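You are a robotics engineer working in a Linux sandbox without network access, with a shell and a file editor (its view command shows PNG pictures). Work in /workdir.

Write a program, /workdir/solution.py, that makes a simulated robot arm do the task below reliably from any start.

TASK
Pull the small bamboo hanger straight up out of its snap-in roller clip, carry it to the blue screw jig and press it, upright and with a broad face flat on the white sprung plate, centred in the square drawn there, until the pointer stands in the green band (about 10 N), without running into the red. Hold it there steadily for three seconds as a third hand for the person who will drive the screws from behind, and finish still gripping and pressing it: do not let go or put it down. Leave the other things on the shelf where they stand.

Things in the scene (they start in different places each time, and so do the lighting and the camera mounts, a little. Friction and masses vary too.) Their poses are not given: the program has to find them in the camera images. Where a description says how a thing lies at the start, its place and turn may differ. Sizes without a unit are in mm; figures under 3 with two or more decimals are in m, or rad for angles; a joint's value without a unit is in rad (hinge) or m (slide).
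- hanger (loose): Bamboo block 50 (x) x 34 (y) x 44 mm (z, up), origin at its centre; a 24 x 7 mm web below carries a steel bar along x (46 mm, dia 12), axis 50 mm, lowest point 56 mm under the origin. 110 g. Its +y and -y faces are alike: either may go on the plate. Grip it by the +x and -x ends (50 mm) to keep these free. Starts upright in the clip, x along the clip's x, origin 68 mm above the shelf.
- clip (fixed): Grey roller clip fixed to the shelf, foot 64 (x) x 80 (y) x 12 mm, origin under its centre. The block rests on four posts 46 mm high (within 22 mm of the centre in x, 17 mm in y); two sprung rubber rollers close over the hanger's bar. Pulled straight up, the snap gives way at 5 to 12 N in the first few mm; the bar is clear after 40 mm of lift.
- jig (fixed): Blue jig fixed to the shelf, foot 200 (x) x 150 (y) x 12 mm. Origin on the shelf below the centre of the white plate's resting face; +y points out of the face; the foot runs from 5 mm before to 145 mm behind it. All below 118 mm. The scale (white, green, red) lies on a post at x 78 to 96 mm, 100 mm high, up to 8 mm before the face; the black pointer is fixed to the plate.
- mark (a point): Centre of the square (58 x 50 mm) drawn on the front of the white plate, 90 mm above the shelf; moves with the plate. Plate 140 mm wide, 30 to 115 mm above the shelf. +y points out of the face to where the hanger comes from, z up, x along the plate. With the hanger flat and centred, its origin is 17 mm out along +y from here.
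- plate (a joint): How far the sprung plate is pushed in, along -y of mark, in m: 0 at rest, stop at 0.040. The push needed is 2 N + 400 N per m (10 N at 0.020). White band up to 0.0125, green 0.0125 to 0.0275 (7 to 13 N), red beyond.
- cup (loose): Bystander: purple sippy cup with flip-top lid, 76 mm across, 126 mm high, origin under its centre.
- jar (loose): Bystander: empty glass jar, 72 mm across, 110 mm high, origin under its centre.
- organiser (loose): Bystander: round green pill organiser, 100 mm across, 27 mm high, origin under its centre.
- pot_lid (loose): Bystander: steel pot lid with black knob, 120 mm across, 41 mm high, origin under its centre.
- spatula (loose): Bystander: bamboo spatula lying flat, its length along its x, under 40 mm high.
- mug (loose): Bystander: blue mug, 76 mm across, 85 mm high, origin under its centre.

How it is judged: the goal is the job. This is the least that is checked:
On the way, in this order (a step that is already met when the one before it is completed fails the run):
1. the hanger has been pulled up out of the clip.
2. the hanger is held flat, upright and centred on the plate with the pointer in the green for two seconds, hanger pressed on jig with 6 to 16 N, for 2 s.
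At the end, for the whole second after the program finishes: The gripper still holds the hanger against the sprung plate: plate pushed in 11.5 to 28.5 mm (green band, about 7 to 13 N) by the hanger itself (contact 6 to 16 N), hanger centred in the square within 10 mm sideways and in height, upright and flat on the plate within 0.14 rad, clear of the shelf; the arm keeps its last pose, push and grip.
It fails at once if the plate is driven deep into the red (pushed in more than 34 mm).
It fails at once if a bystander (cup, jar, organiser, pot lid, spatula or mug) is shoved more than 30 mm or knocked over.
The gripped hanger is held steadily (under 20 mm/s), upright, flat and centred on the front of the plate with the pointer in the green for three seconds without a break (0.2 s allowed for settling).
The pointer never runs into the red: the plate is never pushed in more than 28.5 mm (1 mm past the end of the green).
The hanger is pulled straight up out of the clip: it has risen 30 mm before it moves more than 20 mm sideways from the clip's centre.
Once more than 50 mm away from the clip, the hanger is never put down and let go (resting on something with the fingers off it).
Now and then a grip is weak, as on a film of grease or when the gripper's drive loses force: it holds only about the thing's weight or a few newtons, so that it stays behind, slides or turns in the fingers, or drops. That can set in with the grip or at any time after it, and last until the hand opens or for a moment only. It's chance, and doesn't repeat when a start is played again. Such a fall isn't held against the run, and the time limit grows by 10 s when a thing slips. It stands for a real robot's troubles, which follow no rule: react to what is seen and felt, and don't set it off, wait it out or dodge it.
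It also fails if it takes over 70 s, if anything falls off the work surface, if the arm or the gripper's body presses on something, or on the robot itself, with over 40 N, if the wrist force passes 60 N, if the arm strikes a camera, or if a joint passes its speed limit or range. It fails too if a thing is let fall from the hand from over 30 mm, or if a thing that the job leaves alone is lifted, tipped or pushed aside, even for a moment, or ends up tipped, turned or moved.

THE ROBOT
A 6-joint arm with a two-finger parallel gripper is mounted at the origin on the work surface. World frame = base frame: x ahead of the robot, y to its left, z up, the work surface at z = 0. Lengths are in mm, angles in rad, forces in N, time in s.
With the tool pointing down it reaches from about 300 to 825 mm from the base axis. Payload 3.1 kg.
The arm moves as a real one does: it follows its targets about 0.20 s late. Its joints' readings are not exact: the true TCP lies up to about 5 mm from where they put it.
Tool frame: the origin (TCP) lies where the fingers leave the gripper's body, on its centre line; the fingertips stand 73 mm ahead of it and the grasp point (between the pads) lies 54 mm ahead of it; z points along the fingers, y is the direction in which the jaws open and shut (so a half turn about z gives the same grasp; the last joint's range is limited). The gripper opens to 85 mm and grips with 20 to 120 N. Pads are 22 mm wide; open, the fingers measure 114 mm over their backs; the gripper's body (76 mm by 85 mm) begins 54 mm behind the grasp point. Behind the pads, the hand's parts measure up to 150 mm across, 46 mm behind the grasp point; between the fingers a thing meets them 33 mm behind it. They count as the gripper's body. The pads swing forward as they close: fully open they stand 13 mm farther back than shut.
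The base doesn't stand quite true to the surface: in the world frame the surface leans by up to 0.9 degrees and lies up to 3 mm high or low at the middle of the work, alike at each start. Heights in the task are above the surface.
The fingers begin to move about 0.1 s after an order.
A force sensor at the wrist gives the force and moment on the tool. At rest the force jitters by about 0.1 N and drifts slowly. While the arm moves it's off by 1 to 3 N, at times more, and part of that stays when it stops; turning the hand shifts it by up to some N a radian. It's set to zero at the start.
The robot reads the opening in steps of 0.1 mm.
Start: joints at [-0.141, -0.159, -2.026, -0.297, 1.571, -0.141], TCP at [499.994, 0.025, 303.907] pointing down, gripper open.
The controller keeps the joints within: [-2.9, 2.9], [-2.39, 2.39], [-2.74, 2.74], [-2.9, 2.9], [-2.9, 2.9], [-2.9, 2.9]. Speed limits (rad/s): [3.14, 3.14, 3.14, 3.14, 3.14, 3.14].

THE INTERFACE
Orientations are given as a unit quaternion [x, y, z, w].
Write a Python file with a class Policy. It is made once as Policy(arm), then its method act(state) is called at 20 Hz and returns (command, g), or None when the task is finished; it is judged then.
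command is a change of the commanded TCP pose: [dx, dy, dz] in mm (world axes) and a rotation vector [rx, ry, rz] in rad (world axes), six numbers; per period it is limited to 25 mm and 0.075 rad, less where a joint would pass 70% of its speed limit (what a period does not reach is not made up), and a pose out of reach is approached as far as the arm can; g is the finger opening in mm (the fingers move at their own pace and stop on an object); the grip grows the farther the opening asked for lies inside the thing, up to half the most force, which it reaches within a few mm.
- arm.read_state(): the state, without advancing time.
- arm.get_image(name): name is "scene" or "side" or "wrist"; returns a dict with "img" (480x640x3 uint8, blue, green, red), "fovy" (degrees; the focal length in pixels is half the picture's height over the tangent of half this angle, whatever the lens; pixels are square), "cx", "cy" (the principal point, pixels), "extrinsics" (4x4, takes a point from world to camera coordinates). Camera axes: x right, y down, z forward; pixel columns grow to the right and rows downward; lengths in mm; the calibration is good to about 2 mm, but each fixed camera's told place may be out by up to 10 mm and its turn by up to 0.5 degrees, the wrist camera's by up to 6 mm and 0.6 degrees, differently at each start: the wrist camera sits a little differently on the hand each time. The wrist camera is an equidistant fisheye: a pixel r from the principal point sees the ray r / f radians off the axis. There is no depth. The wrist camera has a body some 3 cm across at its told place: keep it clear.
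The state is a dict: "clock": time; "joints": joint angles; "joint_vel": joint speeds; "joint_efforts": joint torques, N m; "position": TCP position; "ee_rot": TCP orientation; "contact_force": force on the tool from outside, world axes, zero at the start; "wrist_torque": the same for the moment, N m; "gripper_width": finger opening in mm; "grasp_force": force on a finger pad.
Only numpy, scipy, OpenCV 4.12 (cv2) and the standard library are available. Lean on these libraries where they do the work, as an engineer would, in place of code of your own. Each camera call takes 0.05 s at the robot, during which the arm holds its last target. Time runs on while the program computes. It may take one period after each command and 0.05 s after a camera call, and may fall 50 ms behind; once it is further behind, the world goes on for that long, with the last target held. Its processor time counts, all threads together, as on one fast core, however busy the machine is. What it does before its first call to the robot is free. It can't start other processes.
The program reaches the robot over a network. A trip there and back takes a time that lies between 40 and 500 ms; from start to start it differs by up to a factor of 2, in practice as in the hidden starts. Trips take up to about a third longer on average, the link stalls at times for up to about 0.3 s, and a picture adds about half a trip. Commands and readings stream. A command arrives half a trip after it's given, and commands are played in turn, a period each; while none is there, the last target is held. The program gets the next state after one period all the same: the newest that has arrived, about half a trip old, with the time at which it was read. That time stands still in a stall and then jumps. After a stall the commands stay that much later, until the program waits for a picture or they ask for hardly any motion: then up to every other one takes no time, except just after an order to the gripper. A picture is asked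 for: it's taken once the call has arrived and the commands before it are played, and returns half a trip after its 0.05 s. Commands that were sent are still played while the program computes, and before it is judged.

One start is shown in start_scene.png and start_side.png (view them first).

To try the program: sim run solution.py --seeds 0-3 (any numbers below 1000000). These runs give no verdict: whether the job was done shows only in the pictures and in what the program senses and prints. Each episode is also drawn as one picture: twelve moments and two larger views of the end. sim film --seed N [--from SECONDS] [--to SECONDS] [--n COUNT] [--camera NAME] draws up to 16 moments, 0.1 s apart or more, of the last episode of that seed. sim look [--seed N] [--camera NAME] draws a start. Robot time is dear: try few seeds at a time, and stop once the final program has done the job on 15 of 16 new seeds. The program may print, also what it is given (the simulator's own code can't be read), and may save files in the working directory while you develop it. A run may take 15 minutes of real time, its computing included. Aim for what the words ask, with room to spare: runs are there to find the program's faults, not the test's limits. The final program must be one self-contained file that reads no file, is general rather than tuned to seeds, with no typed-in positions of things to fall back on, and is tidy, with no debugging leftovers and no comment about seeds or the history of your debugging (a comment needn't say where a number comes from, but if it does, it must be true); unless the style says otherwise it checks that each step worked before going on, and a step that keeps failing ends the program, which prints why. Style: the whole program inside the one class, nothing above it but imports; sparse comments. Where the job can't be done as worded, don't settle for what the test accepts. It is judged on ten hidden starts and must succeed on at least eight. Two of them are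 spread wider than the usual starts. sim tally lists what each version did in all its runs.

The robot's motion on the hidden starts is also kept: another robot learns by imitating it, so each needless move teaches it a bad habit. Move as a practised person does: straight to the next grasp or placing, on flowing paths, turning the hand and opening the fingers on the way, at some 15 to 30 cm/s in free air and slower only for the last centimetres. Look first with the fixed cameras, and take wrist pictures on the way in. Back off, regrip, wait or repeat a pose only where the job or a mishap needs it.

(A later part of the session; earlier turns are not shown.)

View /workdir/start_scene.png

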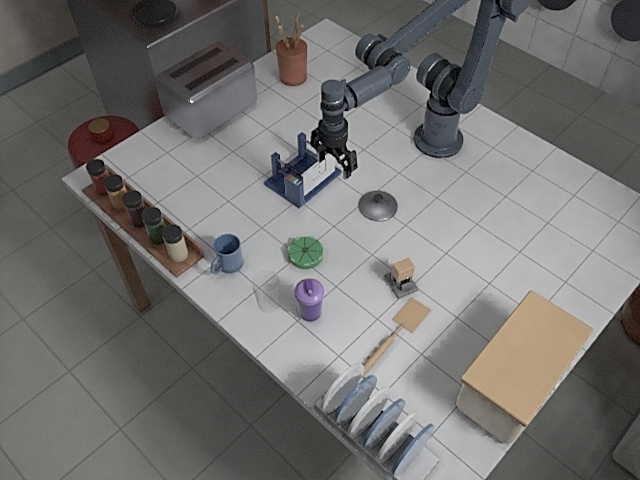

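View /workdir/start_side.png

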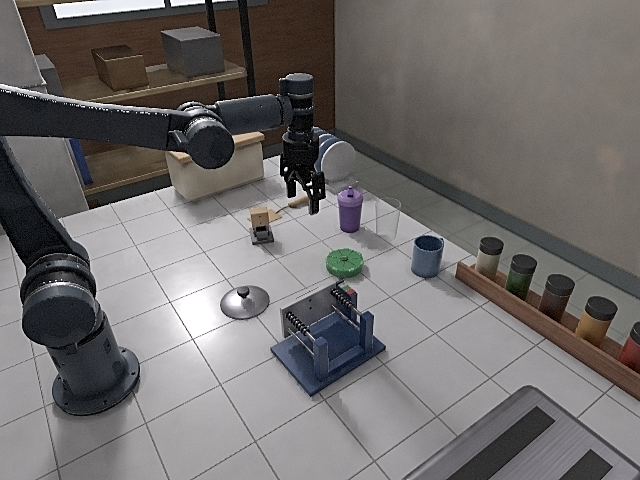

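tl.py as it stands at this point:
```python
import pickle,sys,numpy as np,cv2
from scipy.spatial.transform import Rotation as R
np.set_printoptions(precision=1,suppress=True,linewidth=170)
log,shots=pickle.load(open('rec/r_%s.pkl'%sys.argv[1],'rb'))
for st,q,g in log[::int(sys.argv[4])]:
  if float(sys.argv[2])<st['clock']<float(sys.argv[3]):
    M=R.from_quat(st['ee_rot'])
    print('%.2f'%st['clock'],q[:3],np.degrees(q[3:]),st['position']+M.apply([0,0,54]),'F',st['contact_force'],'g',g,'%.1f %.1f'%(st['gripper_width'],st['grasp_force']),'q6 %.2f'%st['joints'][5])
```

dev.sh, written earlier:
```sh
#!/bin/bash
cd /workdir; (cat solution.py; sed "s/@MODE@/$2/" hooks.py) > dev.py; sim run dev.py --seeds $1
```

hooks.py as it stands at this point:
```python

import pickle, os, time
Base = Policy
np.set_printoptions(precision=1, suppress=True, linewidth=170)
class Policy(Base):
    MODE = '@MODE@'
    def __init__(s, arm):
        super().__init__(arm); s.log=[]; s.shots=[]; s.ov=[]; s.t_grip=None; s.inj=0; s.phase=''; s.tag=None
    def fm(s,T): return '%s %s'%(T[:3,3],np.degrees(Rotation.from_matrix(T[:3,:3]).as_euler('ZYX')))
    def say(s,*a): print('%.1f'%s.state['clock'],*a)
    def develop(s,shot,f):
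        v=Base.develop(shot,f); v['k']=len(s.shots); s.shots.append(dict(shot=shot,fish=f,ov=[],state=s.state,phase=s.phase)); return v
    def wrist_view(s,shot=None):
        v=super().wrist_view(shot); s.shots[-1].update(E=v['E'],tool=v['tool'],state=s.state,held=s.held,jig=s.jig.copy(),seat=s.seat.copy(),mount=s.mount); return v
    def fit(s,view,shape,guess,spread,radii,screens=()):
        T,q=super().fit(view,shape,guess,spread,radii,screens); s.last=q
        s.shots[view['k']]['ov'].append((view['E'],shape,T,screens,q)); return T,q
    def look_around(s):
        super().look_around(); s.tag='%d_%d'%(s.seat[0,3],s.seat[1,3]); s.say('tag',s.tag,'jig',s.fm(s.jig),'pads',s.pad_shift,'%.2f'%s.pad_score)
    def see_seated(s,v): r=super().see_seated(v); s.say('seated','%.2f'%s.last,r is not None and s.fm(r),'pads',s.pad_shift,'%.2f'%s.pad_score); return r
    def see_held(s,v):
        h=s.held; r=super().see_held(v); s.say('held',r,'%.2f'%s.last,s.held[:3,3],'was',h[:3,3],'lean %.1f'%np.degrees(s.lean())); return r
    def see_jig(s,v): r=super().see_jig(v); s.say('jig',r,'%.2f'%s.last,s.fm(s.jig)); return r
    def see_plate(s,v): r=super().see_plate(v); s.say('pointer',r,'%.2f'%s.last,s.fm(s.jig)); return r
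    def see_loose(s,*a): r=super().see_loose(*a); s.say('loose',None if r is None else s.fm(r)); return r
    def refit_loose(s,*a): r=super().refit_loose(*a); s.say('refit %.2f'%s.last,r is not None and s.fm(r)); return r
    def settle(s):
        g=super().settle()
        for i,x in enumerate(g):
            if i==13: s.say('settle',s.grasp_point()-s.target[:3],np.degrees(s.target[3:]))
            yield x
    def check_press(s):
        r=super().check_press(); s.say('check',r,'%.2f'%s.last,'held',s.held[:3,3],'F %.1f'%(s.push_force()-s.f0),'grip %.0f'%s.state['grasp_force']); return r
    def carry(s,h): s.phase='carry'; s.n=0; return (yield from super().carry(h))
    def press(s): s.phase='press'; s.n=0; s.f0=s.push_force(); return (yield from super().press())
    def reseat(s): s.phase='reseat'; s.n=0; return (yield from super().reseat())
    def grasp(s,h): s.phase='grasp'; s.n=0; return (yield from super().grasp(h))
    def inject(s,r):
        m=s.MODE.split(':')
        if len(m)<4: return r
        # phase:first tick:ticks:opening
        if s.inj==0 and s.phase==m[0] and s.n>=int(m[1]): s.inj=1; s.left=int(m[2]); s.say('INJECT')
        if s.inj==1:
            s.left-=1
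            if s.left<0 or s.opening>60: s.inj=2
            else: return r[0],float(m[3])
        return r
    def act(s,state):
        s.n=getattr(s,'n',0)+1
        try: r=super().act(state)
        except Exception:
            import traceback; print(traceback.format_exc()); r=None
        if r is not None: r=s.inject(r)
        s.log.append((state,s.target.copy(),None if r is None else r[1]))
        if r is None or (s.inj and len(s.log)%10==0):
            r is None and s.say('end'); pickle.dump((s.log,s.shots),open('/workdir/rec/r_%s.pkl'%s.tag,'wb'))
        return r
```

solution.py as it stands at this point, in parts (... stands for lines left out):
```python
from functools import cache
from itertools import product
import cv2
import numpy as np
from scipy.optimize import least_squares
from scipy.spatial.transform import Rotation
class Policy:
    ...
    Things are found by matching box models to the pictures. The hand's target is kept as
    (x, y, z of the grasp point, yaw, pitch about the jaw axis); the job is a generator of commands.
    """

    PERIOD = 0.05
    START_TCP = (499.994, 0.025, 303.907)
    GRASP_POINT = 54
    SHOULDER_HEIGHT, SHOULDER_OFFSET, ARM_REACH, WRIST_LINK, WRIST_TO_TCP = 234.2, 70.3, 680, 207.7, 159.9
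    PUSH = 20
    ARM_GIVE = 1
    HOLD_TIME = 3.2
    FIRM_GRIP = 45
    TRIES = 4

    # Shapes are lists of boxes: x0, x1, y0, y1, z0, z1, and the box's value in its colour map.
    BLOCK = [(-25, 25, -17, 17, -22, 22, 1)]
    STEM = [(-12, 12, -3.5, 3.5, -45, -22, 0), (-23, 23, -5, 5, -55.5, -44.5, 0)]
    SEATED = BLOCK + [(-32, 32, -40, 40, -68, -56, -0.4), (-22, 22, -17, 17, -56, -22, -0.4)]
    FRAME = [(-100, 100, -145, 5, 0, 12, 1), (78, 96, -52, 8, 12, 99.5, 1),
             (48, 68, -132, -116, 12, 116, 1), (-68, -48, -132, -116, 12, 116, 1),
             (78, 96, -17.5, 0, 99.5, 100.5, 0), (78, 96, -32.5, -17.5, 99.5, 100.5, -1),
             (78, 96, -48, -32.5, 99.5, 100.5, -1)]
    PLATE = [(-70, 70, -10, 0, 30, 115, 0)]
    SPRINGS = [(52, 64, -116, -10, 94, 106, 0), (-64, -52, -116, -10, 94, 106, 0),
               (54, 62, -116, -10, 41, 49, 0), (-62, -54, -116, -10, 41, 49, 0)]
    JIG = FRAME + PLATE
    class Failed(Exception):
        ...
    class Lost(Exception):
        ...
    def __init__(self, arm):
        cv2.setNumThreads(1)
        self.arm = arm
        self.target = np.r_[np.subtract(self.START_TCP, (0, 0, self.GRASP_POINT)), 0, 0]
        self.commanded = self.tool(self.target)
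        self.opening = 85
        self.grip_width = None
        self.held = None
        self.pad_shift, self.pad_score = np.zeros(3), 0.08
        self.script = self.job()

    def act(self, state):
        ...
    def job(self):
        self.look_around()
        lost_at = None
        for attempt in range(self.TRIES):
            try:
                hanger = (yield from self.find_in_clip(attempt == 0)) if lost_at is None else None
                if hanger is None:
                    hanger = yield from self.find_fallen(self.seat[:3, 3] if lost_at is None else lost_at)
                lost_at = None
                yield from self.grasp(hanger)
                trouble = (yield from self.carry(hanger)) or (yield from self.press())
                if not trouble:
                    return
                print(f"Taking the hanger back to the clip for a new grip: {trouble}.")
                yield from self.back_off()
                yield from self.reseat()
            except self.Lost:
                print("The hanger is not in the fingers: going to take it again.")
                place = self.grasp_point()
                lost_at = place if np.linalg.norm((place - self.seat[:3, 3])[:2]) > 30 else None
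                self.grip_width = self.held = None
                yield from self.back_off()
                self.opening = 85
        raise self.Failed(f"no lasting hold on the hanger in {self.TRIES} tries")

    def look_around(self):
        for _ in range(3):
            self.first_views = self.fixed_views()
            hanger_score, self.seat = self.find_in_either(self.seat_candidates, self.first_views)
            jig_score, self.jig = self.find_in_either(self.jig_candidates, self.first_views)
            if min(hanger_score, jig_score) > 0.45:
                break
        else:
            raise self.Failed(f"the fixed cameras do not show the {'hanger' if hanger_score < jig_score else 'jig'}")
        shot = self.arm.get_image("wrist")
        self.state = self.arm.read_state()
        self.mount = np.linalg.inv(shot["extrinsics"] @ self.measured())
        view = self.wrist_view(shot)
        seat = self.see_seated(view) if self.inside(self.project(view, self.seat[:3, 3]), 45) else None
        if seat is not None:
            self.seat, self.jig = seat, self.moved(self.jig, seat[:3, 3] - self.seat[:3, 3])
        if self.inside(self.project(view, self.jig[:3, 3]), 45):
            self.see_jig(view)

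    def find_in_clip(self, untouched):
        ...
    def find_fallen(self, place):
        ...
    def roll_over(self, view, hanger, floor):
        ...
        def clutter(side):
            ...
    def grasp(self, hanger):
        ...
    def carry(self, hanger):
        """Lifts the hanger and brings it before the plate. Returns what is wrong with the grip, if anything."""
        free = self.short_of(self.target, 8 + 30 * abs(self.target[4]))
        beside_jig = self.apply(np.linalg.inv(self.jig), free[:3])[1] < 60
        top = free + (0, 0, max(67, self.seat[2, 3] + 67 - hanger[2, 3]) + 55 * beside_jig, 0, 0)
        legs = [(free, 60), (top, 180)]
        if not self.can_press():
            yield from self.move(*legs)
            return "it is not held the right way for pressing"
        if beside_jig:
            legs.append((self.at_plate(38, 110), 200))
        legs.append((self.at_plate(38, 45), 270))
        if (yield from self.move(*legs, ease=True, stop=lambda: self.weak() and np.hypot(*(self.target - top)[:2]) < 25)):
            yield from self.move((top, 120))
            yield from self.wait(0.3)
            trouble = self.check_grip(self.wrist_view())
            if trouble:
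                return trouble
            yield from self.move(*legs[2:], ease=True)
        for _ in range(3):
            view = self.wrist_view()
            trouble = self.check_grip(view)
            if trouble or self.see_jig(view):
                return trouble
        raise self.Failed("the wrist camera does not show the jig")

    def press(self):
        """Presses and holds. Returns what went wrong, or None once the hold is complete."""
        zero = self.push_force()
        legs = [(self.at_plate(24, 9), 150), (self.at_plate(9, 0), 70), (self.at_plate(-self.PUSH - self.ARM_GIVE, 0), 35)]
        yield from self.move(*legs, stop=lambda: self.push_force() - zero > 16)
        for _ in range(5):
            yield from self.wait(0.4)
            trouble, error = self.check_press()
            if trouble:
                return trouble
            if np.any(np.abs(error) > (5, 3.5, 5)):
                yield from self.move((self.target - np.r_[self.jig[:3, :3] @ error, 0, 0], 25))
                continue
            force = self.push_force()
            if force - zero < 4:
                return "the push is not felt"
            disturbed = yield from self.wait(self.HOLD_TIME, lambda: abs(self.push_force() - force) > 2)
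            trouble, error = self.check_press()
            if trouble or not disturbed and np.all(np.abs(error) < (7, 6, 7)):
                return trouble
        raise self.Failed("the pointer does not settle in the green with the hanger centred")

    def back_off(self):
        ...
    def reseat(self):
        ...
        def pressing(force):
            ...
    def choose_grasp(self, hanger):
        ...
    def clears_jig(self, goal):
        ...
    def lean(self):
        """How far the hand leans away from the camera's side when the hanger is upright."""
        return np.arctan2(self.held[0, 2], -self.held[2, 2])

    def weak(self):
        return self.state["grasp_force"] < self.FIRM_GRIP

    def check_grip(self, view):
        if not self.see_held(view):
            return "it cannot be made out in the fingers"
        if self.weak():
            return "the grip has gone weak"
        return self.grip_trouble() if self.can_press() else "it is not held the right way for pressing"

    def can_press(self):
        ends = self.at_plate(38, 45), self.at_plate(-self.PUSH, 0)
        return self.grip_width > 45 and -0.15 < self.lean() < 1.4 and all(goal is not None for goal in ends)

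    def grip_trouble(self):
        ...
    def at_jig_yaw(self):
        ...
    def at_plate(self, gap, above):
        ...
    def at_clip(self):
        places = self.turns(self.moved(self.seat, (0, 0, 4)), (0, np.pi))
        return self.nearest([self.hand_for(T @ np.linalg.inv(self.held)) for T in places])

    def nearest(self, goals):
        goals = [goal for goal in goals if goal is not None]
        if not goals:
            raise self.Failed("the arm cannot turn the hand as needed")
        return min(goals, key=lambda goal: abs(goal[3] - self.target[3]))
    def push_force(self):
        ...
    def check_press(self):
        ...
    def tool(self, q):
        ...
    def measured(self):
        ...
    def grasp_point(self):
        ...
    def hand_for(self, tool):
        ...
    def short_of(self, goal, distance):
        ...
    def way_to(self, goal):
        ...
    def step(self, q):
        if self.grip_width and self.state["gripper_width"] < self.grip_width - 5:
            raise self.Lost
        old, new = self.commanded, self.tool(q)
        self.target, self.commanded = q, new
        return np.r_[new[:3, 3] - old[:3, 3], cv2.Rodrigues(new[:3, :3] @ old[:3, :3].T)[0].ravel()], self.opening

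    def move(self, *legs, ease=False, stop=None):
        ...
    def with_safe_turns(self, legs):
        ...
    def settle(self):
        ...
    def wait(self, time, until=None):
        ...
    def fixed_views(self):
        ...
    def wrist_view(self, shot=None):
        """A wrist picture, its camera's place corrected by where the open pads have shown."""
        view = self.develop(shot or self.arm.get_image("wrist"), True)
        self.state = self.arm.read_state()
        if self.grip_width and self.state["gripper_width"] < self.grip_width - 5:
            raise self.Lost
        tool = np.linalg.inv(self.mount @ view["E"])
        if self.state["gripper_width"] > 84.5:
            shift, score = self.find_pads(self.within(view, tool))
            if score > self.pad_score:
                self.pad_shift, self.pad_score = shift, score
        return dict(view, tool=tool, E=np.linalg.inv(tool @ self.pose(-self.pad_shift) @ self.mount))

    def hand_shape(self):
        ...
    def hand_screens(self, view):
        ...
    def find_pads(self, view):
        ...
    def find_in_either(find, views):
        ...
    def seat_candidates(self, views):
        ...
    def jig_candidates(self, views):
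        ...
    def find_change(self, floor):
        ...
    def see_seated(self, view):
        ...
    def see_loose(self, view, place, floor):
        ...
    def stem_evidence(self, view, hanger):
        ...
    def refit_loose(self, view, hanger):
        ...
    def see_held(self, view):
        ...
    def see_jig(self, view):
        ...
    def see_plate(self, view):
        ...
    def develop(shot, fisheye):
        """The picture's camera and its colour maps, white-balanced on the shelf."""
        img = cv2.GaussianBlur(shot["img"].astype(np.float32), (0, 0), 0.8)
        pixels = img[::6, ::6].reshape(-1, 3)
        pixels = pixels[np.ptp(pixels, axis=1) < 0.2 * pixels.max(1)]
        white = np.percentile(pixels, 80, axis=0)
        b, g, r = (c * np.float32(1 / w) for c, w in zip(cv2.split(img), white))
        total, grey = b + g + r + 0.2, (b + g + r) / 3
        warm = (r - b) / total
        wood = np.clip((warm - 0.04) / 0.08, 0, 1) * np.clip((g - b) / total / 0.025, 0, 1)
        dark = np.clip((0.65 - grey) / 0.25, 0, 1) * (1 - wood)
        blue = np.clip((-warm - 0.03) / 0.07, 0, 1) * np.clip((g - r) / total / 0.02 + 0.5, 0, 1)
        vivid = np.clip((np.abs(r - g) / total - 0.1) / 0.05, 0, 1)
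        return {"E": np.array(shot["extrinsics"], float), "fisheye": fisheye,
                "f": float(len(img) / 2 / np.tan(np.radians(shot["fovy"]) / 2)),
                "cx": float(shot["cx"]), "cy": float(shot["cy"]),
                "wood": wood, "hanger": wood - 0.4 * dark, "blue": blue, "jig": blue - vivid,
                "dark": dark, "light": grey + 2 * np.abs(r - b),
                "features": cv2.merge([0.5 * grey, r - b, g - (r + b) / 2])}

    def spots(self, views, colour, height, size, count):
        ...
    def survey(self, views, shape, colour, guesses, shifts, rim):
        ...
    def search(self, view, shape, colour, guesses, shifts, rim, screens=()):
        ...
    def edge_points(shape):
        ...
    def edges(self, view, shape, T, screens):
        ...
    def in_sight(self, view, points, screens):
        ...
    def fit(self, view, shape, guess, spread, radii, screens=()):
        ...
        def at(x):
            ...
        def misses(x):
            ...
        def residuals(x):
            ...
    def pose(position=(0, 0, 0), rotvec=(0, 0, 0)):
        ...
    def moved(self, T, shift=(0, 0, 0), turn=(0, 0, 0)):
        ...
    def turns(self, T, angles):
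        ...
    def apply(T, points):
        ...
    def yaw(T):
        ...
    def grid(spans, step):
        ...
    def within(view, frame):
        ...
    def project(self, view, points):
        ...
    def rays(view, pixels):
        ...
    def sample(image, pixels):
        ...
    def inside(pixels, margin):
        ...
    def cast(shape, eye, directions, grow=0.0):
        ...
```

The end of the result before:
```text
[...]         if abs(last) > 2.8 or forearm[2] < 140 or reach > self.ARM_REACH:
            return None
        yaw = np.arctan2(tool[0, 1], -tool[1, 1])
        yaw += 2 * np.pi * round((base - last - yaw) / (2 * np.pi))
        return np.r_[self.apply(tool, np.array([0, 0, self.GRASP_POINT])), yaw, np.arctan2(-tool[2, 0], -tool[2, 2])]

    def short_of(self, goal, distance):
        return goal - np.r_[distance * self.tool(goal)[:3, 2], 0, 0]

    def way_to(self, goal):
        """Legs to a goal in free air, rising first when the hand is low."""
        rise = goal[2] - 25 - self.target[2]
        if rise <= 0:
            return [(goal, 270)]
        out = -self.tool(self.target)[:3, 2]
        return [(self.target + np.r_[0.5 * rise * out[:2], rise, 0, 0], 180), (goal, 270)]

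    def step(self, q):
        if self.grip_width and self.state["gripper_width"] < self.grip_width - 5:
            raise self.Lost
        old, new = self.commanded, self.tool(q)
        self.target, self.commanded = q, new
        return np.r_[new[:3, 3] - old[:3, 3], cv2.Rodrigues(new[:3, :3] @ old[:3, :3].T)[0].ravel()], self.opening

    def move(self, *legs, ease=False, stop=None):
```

```bash
cd /workdir; cat > t8.py <<'E'
import pickle,sys,glob,numpy as np,cv2,time
from solution import *
np.set_printoptions(precision=0,suppress=True,linewidth=190)
for f in sorted(glob.glob('rec/r_*.pkl')):
    P=Policy(None);log,shots=pickle.load(open(f,'rb'))
    V=[P.develop(s['shot'],False) for s in shots[:2]];H=shots[-1]['seat'][:2,3];J=shots[-1]['jig'];L=(J@(0,55,0,1))[:2]
    g=np.stack(np.meshgrid(np.arange(600,950,4.),np.arange(-300,400,4.),[55]),-1)[:,:,0];o=[]
    for k in 'cm':
        sc=1
        for v,s in zip(V,shots):
            b,gg,r=cv2.split(s['shot']['img'].astype('f'))
            m=((b-gg>20)&(r-gg>10)) if k=='c' else ((b-r>22)&(gg-r>10)&(b-gg<2.2*(gg-r)))
            sc=sc*cv2.GaussianBlur(P.sample(m.astype('f'),P.project(v,g)),(0,0),7)
        if k=='m': sc=sc*(np.linalg.norm(g[...,:2]-(J@(0,-70,0,1))[:2],axis=-1)>135)
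        p=g[np.unravel_index(sc.argmax(),sc.shape)][:2];o+=[p,int(np.linalg.norm(np.linspace(H,L,50)-p,axis=1).min())]
    print(H,J[:2,3],int(np.degrees(P.yaw(J))),'cup',o[0],o[1],'mug',o[2],o[3])
E
python3 t8.py
```

```text
[380. 233.] [ 471. -146.] -7 cup [784. 184.] 372 mug [760. -72.] 281
[440. 306.] [ 653. -265.] 7 cup [804. 164.] 285 mug [796. -76.] 189
[436. 300.] [ 653. -255.] 7 cup [804. 164.] 286 mug [796. -76.] 186
[437. 295.] [ 534. -284.] 0 cup [760. 156.] 292 mug [ 860. -104.] 343
[440. 273.] [ 627. -123.] 14 cup [724. 172.] 207 mug [932. -68.] 318
[457. 149.] [ 528. -167.] -8 cup [792. 180.] 329 mug [ 600. -300.] 198
[460. 199.] [ 391. -160.] -13 cup [752. 152.] 295 mug [780. -68.] 362
[467. 103.] [ 425. -282.] 18 cup [776. 168.] 316 mug [ 600. -300.] 205
[476. 240.] [ 610. -127.] 0 cup [768. 148.] 232 mug [812. -84.] 203
[484. 275.] [ 580. -213.] -4 cup [768. 112.] 240 mug [ 812. -112.] 232
[487. 210.] [563. -55.] -14 cup [796. 124.] 250 mug [756. -80.] 195
[505. 339.] [ 613. -283.] -11 cup [736. 168.] 191 mug [ 748. -116.] 145
[501. 136.] [ 422. -259.] -16 cup [772. 152.] 271 mug [808. -64.] 338
[525. 363.] [589. -93.] 1 cup [744. 136.] 181 mug [844. -84.] 259
[522. 212.] [ 492. -176.] -20 cup [740. 124.] 220 mug [ 796. -100.] 283
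[531. 168.] [495. -65.] -1 cup [708. 156.] 177 mug [ 600. -300.] 307
[536. 101.] [ 575. -137.] -10 cup [736.  88.] 190 mug [760. -84.] 174
[582. 178.] [ 471. -122.] -11 cup [740. 116.] 169 mug [ 600. -300.] 260
[581. 257.] [ 433. -279.] 15 cup [764. 152.] 206 mug [832. -84.] 346
[599.  68.] [ 525. -229.] -20 cup [748. 184.] 188 mug [764. -80.] 193
[623. 214.] [ 597. -116.] -7 cup [712. 132.] 94 mug [748. -40.] 141
```

```bash
cd /workdir; python3 - <<'E'
s=open('solution.py').read()
def rep(a,b,n=1):
    global s
    assert s.count(a)>=1,a
    s=s.replace(a,b)
def between(a,b,new):
    global s
    i=s.index(a);j=s.index(b,i);s=s[:i]+new+s[j:]
rep('''        shot = self.arm.get_image("wrist")
''','''        self.cups = self.spots(self.first_views, "purple", 60, 76, 1)
        shot = self.arm.get_image("wrist")
''')
between('        beside_jig = self','        legs = [(free','''        high = self.must_carry_high(free[:2])
        top = free + (0, 0, max(67, self.seat[2, 3] + 67 - hanger[2, 3]) + 55 * high, 0, 0)
''')
rep('''        if beside_jig:
            legs.append((self.at_plate(38, 110), 200))
''','''        if high:
            legs.append((self.at_plate(38, 100), 270))
''')
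rep('ends = self.at_plate(38, 45), self.at_plate(-self.PUSH, 0)','ends = self.at_plate(38, 100), self.at_plate(38, 45), self.at_plate(-self.PUSH - self.ARM_GIVE, 0)')
rep('''    def press(self):''','''    def must_carry_high(self, start):
        """Whether the way to the plate leads past the jig's side or close by the tall cup."""
        way = np.linspace(start, self.apply(self.jig, np.array([0, 55, 0]))[:2], 40)
        beside_jig = (start - self.jig[:2, 3]) @ self.jig[:2, 1] < 60
        return beside_jig or any(np.linalg.norm(way - cup[:2], axis=1).min() < 100 for cup in self.cups)

    def press(self):''')
rep('''                "dark": dark, "light"''','''                "dark": dark, "purple": np.clip((np.minimum(r, b) - g) / total / 0.04 - 0.5, 0, 1),
                "light"''')
rep('''        return self.nearest([self.hand_for(T @ np.linalg.inv(self.held)) for T in places])

    def nearest(self, goals):
        goals = [goal for goal in goals if goal is not None]
        if not goals:
            raise self.Failed("the arm cannot turn the hand as needed")
''','''        goals = [goal for T in places if (goal := self.hand_for(T @ np.linalg.inv(self.held))) is not None]
        if not goals:
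            raise self.Failed("the arm cannot bring the hanger upright to the clip")
''')
rep('force - zero < 4','force - zero < 3')
rep('''    SHOULDER_HEIGHT, SHOULDER_OFFSET, ARM_REACH, WRIST_LINK, WRIST_TO_TCP = 234.2, 70.3, 680, 207.7, 159.9
    PUSH = 20
    ARM_GIVE = 1
''','''    SHOULDER_HEIGHT, SHOULDER_OFFSET, ARM_REACH = 234.2, 70.3, 680
    WRIST_LINK, WRIST_TO_TCP = 207.7, 159.9
    PUSH = 20  # the middle of the green band
    ARM_GIVE = 1.5  # commanded on top, as the arm yields under the push
''')
rep("self.opening = 85\n        self.grip_width = None\n        self.held = None\n","self.opening = 85\n        self.grip_width = None\n        self.held = None  # the hanger's pose in the tool frame\n")
rep('''        if self.grip_width and self.state["gripper_width"] < self.grip_width - 5:
            raise self.Lost
''','''        self.feel_for_hanger()
''')
rep('''    def check_grip''','''    def feel_for_hanger(self):
        if self.grip_width and self.state["gripper_width"] < self.grip_width - 5:
            raise self.Lost

    def check_grip''')
open('solution.py','w').write(s)
h=open('hooks.py').read()
h=h.replace("s.say('tag',s.tag,","s.say('tag',s.tag,'cup',s.cups,")
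open('hooks.py','w').write(h)
E
python3 - <<'E'
import pickle,glob,numpy as np
from solution import *
P=Policy(None)
print([ [c[:2].astype(int).tolist() for c in P.spots([P.develop(s['shot'],False) for s in pickle.load(open(f,'rb'))[1][:2]],'purple',60,76,1)] for f in sorted(glob.glob('rec/r_*.pkl'))])
E
./dev.sh 23-23 press:25:400:49.95 | grep -v 'drawn'; ./dev.sh 12-12 carry:38:4:58| grep -v 'drawn'; ./dev.sh 6-6 carry:20:4:58| grep -v 'drawn'
```

```text
[[[780, 180]], [[790, 150]], [[790, 150]], [[760, 150]], [[720, 160]], [[780, 170]], [[740, 140]], [[780, 160]], [[760, 140]], [[760, 100]], [[790, 120]], [[730, 160]], [[770, 140]], [[740, 130]], [[740, 120]], [[710, 160]], [[730, 80]], [[740, 110]], [[760, 140]], [[750, 190]], [[710, 130]]]
seed 23: ran (33.28 s, 0.63 s of it while the program computed)
  peaks (forces smoothed over 0.04 s; joint_speed as a share of its limit): {'wrist_N': 10.73, 'joint_speed': 0.55}
  printed:
    1.1 seated 0.91 [626.  216.1  52.7] [154.3   0.    0. ] pads [-3.   0.4 -8.2] 0.20
    1.1 jig True 0.86 [ 597.  -117.5   -8.8] [-7.5 -0.2 -0.4]
    1.1 tag 626_216 cup [array([710., 130.,  60.])] jig [ 597.  -117.5   -8.8] [-7.5 -0.2 -0.4] pads [-3.   0.4 -8.2] 0.20
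    3.6 seated 0.85 [623.3 213.9  56.8] [152.9   0.    0. ] pads [-3.7  0.4 -6.8] 0.20
    8.4 held True 0.94 [ 3.2  0.2 61.3] was [ 3.5  0.  61. ] lean -1.8
    8.4 jig True 0.90 [ 597.7 -115.7   -8.5] [-7.7  0.1 -0.1]
    9.8 INJECT
    11.1 pointer 10.278586563972798 0.65 [ 597.  -116.    -5.7] [-7.3  0.2 -0.1]
    11.1 check ('it has slid back, so the fingers would meet the plate', array([-0.1,  9.7, -1.2])) 1.00 held [-3.7  0.2 58.7] F 6.6 grip 4
    Taking the hanger back to the clip for a new grip: it has slid back, so the fingers would meet the plate.
    14.3 settle [-0.2 -1.3  1.7] [-117.     1.8]
    14.9 held True 0.93 [-4.6  0.1 59.1] was [-3.7  0.2 58.7] lean 0.1
    19.0 held True 0.96 [-4.7  0.2 59.6] was [-4.6  0.1 59.1] lean -0.2
    20.8 seated 0.91 [623.7 213.5  56.6] [153.   0.   0.] pads [-3.7  0.4 -6.8] 0.20
    25.6 held True 0.88 [ 3.6  0.2 61.1] was [ 3.5  0.  61. ] lean -1.7
    25.6 jig True 0.92 [ 597.4 -115.5   -8.2] [-7.7  0.3  0.1]
    28.3 pointer 17.743050306198857 0.64 [ 597.3 -115.6   -6.1] [-7.4  0.3  0. ]
    28.3 check (None, array([-0.5,  2.3, -2.5])) 1.00 held [ 3.6  0.2 60.7] F 9.3 grip 66
    31.9 pointer 17.755484058824084 0.63 [ 597.2 -115.7   -5.9] [-7.4  0.3 -0. ]
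    31.9 check (None, array([-0.4,  2.2, -2.4])) 1.00 held [ 3.8  0.2 60.5] F 9.3 grip 66
    31.9 end
1 run
seed 12: ran (23.24 s, 0.78 s of it while the program computed)
  peaks (forces smoothed over 0.04 s; joint_speed as a share of its limit): {'wrist_N': 5.78, 'joint_speed': 0.55}
  printed:
    1.3 jig True 0.81 [589.4 -93.   -9.5] [ 1.2 -0.3  0. ]
    1.3 tag 521_365 cup [array([740., 130.,  60.])] jig [589.4 -93.   -9.5] [ 1.2 -0.3  0. ] pads [-0.  -0.3 -6.4] 0.18
    3.9 seated 0.78 [525.1 362.8  51.8] [157.8   0.    0. ] pads [-0.  -0.4 -5.9] 0.19
    The hanger is not in the fingers: going to take it again.
    8.0 seated 0.67 [523.5 363.4  51. ] [157.7   0.    0. ] pads [-0.  -0.4 -6.7] 0.19
    11.6 INJECT
    The hanger is not in the fingers: going to take it again.
    14.0 loose [761.7 -52.7   8.8] [-113.2   89.1  -88.9]
    17.2 settle [ 0.4 -0.   1.8] [-24.3  20.1]
    17.7 refit 0.73 [751.9 -51.4  16.2] [ 164.3   88.4 -171.8]
    Taking the hanger back to the clip for a new grip: it is not held the right way for pressing.
    Stopped: the arm cannot bring the hanger upright to the clip
    21.6 end
1 run
seed 6: ran (45.14 s, 1.49 s of it while the program computed)
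  peaks (forces smoothed over 0.04 s; joint_speed as a share of its limit): {'wrist_N': 35.45, 'joint_speed': 0.56}
  printed:
    1.3 jig True 0.88 [ 431.9 -280.2  -10.1] [16.  -0.2 -0.1]
    1.3 tag 590_263 cup [array([760., 140.,  60.])] jig [ 431.9 -280.2  -10.1] [16.  -0.2 -0.1] pads [-1.5  1.9 -7.8] 0.19
    3.5 seated 0.84 [579.9 257.6  54. ] [172.   0.   0.] pads [-1.5  1.9 -7.8] 0.19
    6.3 INJECT
    The hanger is not in the fingers: going to take it again.
    8.5 loose [477.   92.    3.3] [-10.8   7.8  88.9]
    11.5 settle [ 0.7 -3.   1. ] [-100.8   34.4]
    12.0 refit 1.00 [482.5  97.6   6.6] [-11.2   0.1  89. ]
    Taking the hanger back to the clip for a new grip: it is not held the right way for pressing.
    18.6 settle [-2.1  1.5  0.7] [-98.  -54.6]
    19.1 held True 1.00 [ 4.1 -0.1 63.5] was [ 3.5 -0.  65.9] lean 54.8
    24.4 held True 0.99 [ 4.3 -0.1 63.5] was [ 4.1 -0.1 63.5] lean 54.4
    29.3 held True 0.99 [ 4.6 -0.1 63.4] was [ 4.3 -0.1 63.5] lean 53.7
    32.2 seated 0.90 [583.6 256.8  54.2] [171.5   0.    0. ] pads [-1.5  1.9 -7.8] 0.19
    37.4 held True 0.93 [ 2.6  0.  61.4] was [ 3.5  0.  61. ] lean -2.3
    37.4 jig True 0.90 [ 434.2 -278.5  -10.4] [15.6 -0.1 -0.1]
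    40.1 pointer 20.96257730346292 0.76 [ 433.5 -278.8   -8.2] [15.9 -0.1 -0.2]
    40.1 check (None, array([ 3.7, -1. , -2.4])) 0.75 held [ 2.7  0.  61.5] F 10.7 grip 64
    43.6 pointer 20.86212884011485 0.66 [ 433.2 -279.1   -7.9] [15.9  0.  -0.2]
    43.6 check (None, array([ 4. , -0.9, -2.8])) 0.87 held [ 2.6  0.  61.5] F 10.7 grip 64
    43.6 end
1 run
```

```bash
cd /workdir; python3 tl.py 590_263 19 30 4; python3 - <<'E'
import pickle,numpy as np
for s in pickle.load(open('rec/r_590_263.pkl','rb'))[1]:
    if s['phase']=='reseat' and s.get('held') is not None: print(s['state']['clock'],(s['tool']@s['held'])[:3,3].round(1),s['seat'][:3,3].round(1))
E
```

```text
19.18 [581.5 269.2 121.5] [-98.  -54.6] [582. 268. 122.] F [ 1.5 -6.1  0. ] g 40 49.1 67.2 q6 2.52
19.38 [581.5 268.7 112.7] [-98.1 -54.7] [581.7 268.8 122. ] F [ 1.8 -6.2 -0. ] g 40 49.1 67.2 q6 2.52
19.57 [581.4 267.9  98.9] [-98.3 -54.8] [581.6 269.2 122. ] F [ 1.6 -6.3  0.1] g 40 49.1 67.2 q6 2.52
19.75 [581.3 267.7  90.9] [-98.4 -54.8] [581.9 269.4 119.2] F [ 1.7 -6.2  0.1] g 40 49.1 67.2 q6 2.52
19.98 [581.3 267.7  84.9] [-98.4 -54.8] [581.7 269.3 105.5] F [ 1.3 -6.1 -0.2] g 40 49.1 67.2 q6 2.52
20.15 [581.3 267.7  78.9] [-98.4 -54.8] [581.2 268.9  95.9] F [ 1.7 -5.9  0.3] g 40 49.1 67.2 q6 2.52
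20.38 [581.3 267.7  76.5] [-98.4 -54.8] [584.6 268.3  94. ] F [ -4.7 -11.5  24.8] g 40 49.1 68.0 q6 2.52
20.57 [581.3 267.7  86.8] [-98.4 -54.8] [586.1 267.8  93.5] F [ -6.8 -16.1  33.7] g 40 49.1 68.4 q6 2.52
20.77 [581.3 267.7  94.1] [-98.4 -54.8] [585.3 263.9  82.9] F [  1.2 -17.9   5.5] g 40 49.1 66.6 q6 2.53
20.98 [581.3 267.7  94.2] [-98.4 -54.8] [582.9 263.9  78.2] F [  0.3 -14.4  -0.9] g 40 49.1 66.3 q6 2.53
21.18 [581.3 267.7  94.2] [-98.4 -54.8] [578.9 264.3  79.2] F [ 0.9 -8.8 -1.9] g 40 49.1 67.0 q6 2.53
21.37 [581.3 267.7  93.7] [-98.4 -54.8] [580.6 264.3  88. ] F [  0.9 -14.3  -1.5] g 40 49.1 66.3 q6 2.53
21.56 [581.3 267.7  92.3] [-98.4 -54.8] [580.6 264.4  89. ] F [  0.5 -14.1  -0.9] g 40 49.1 66.3 q6 2.53
21.78 [581.3 267.7  92.2] [-98.4 -54.8] [580.6 264.4  89.1] F [  0.6 -14.   -0.9] g 40 49.1 66.3 q6 2.53
21.98 [581.3 267.7  92.2] [-98.4 -54.8] [580.6 264.4  89.1] F [  0.6 -14.   -0.9] g 40 49.1 66.3 q6 2.53
22.16 [581.3 267.7  91.7] [-98.4 -54.8] [580.6 264.4  89.1] F [  0.6 -14.   -0.9] g 40 49.1 66.3 q6 2.53
22.38 [581.3 267.7  90.3] [-98.4 -54.8] [580.6 264.4  89.1] F [  0.7 -14.   -0.9] g 40 49.1 66.3 q6 2.53
22.56 [581.3 267.7  90.2] [-98.4 -54.8] [580.6 264.4  89.1] F [  0.6 -14.   -1. ] g 40 49.1 66.3 q6 2.53
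22.78 [581.3 267.7  90.2] [-98.4 -54.8] [580.6 264.4  89. ] F [ -0.1 -14.4  -0.5] g 40 49.1 66.3 q6 2.53
22.98 [581.3 267.7  89.7] [-98.4 -54.8] [580.6 264.4  89. ] F [ -1.2 -15.   -0.1] g 40 49.1 66.3 q6 2.53
23.18 [581.3 267.7  88.3] [-98.4 -54.8] [580.6 264.4  89. ] F [ -1.4 -15.1  -0.1] g 40 49.1 66.3 q6 2.53
23.38 [581.3 267.7  88.2] [-98.4 -54.8] [580.7 264.5  89. ] F [ -2.  -15.7   0.4] g 40 49.1 66.3 q6 2.53
23.57 [581.3 267.7  88.2] [-98.4 -54.8] [581.1 264.5  89.1] F [ -2.9 -17.5   1.2] g 40 49.1 66.3 q6 2.53
23.78 [581.3 267.7  87.7] [-98.4 -54.8] [581.6 264.5  89.3] F [ -2.9 -17.7   1.1] g 40 49.1 66.3 q6 2.53
23.98 [581.3 267.7  86.3] [-98.4 -54.8] [581.7 264.5  89.3] F [ -2.6 -17.6   0.9] g 40 49.1 66.3 q6 2.53
24.56 [581.3 267.7  85.6] [-98.4 -54.8] [583.7 264.6  90.4] F [ -2.7 -17.6   3.4] g 40 49.1 66.3 q6 2.53
24.76 [581.3 267.7  81.1] [-98.4 -54.8] [583.7 264.6  90.4] F [ -2.7 -17.7   3.5] g 40 49.1 66.3 q6 2.53
24.94 [581.4 267.7  75.3] [-98.5 -54.7] [584.  264.6  90.4] F [ -2.7 -18.5   4. ] g 40 49.1 66.3 q6 2.53
25.12 [581.4 267.7  69.5] [-98.5 -54.6] [584.8 264.6  90.2] F [ -3.1 -20.8   9. ] g 40 49.1 66.4 q6 2.53
25.36 [581.4 267.7  63.7] [-98.5 -54.5] [584.8 264.1  84.3] F [ -2.4 -24.7   5.3] g 40 49.1 65.8 q6 2.53
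25.55 [581.4 267.7  60.2] [-98.6 -54.4] [584.9 264.   78.7] F [ -1.7 -25.3   5.1] g 40 49.1 65.8 q6 2.53
25.76 [581.4 267.7  60. ] [-98.6 -54.4] [585.4 264.4  73.5] F [ -3.  -24.7   8. ] g 40 49.1 65.9 q6 2.53
25.92 [581.4 267.7  60. ] [-98.6 -54.4] [585.5 264.2  69.6] F [ -1.2 -23.7   5.5] g 40 49.1 65.9 q6 2.53
26.15 [581.4 267.7  59.8] [-98.6 -54.4] [585.3 264.2  67.3] F [ -1.2 -23.6   4.4] g 40 49.1 65.9 q6 2.53
26.34 [581.4 267.7  58.3] [-98.6 -54.4] [585.3 264.2  67. ] F [ -1.2 -23.5   4.3] g 40 49.1 65.9 q6 2.53
26.54 [581.4 267.7  58. ] [-98.6 -54.4] [585.3 264.2  66.8] F [ -1.4 -23.7   4.6] g 40 49.1 65.9 q6 2.53
26.75 [581.4 267.7  58. ] [-98.6 -54.4] [585.3 264.2  65.6] F [ -1.2 -23.4   4.3] g 40 49.1 65.9 q6 2.53
26.96 [581.4 267.7  57.8] [-98.6 -54.4] [585.2 264.2  64.9] F [ -1.3 -23.4   4.2] g 40 49.1 65.9 q6 2.53
27.14 [581.4 267.7  56.3] [-98.6 -54.4] [585.2 264.2  64.8] F [ -1.4 -23.5   4.1] g 40 49.1 65.9 q6 2.53
27.32 [581.4 267.7  56. ] [-98.6 -54.4] [585.2 264.2  64.7] F [ -1.5 -23.6   4.2] g 40 49.1 65.9 q6 2.53
27.53 [581.4 267.7  56. ] [-98.6 -54.4] [585.2 264.2  63.6] F [ -1.3 -23.3   3.6] g 40 49.1 65.9 q6 2.53
27.75 [581.4 267.7  55.8] [-98.6 -54.4] [585.2 264.2  62.8] F [ -1.5 -23.3   3.8] g 40 49.1 65.9 q6 2.53
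27.93 [581.4 267.7  54.3] [-98.6 -54.4] [585.2 264.2  62.7] F [ -1.5 -23.4   3.6] g 40 49.1 65.9 q6 2.53
28.15 [581.4 267.7  54. ] [-98.6 -54.4] [585.1 264.2  62.5] F [ -1.6 -23.7   3.9] g 40 49.1 66.0 q6 2.53
28.36 [581.4 267.7  54. ] [-98.6 -54.4] [585.1 264.2  61.3] F [ -1.  -23.6   3.4] g 40 49.1 66.0 q6 2.53
28.55 [581.4 267.7  53.8] [-98.6 -54.4] [585.1 264.2  60.9] F [ -1.9 -23.7   4.8] g 40 49.1 65.9 q6 2.53
28.76 [581.4 267.7  52.3] [-98.6 -54.4] [585.1 264.2  60.9] F [ -2.3 -23.8   5.2] g 40 49.1 65.9 q6 2.53
29.36 [581.4 267.7  52. ] [-98.6 -54.4] [585.3 264.3  60.8] F [ -8.  -26.   14.9] g 85 49.1 66.1 q6 2.52
29.54 [581.4 267.7  52. ] [-98.6 -54.4] [585.3 264.3  60.8] F [ -8.3 -26.3  15.2] g 85 49.1 66.1 q6 2.52
29.73 [581.4 267.8  52.2] [-98.6 -54.4] [582.2 272.4  58.4] F [ 1.1 -6.3  1.1] g 85 64.6 0.0 q6 2.52
29.96 [582.1 272.8  64.7] [-98.6 -54.4] [582.5 267.9  54.3] F [ 1.8 -5.8  1.1] g 85 85.0 0.0 q6 2.52
19.125 [581.1 254.6 118. ] [579.9 257.6  54. ]
24.4417 [582.1 254.4  88.2] [579.9 257.6  54. ]
29.3083 [583.8 254.1  58.8] [579.9 257.6  54. ]
```

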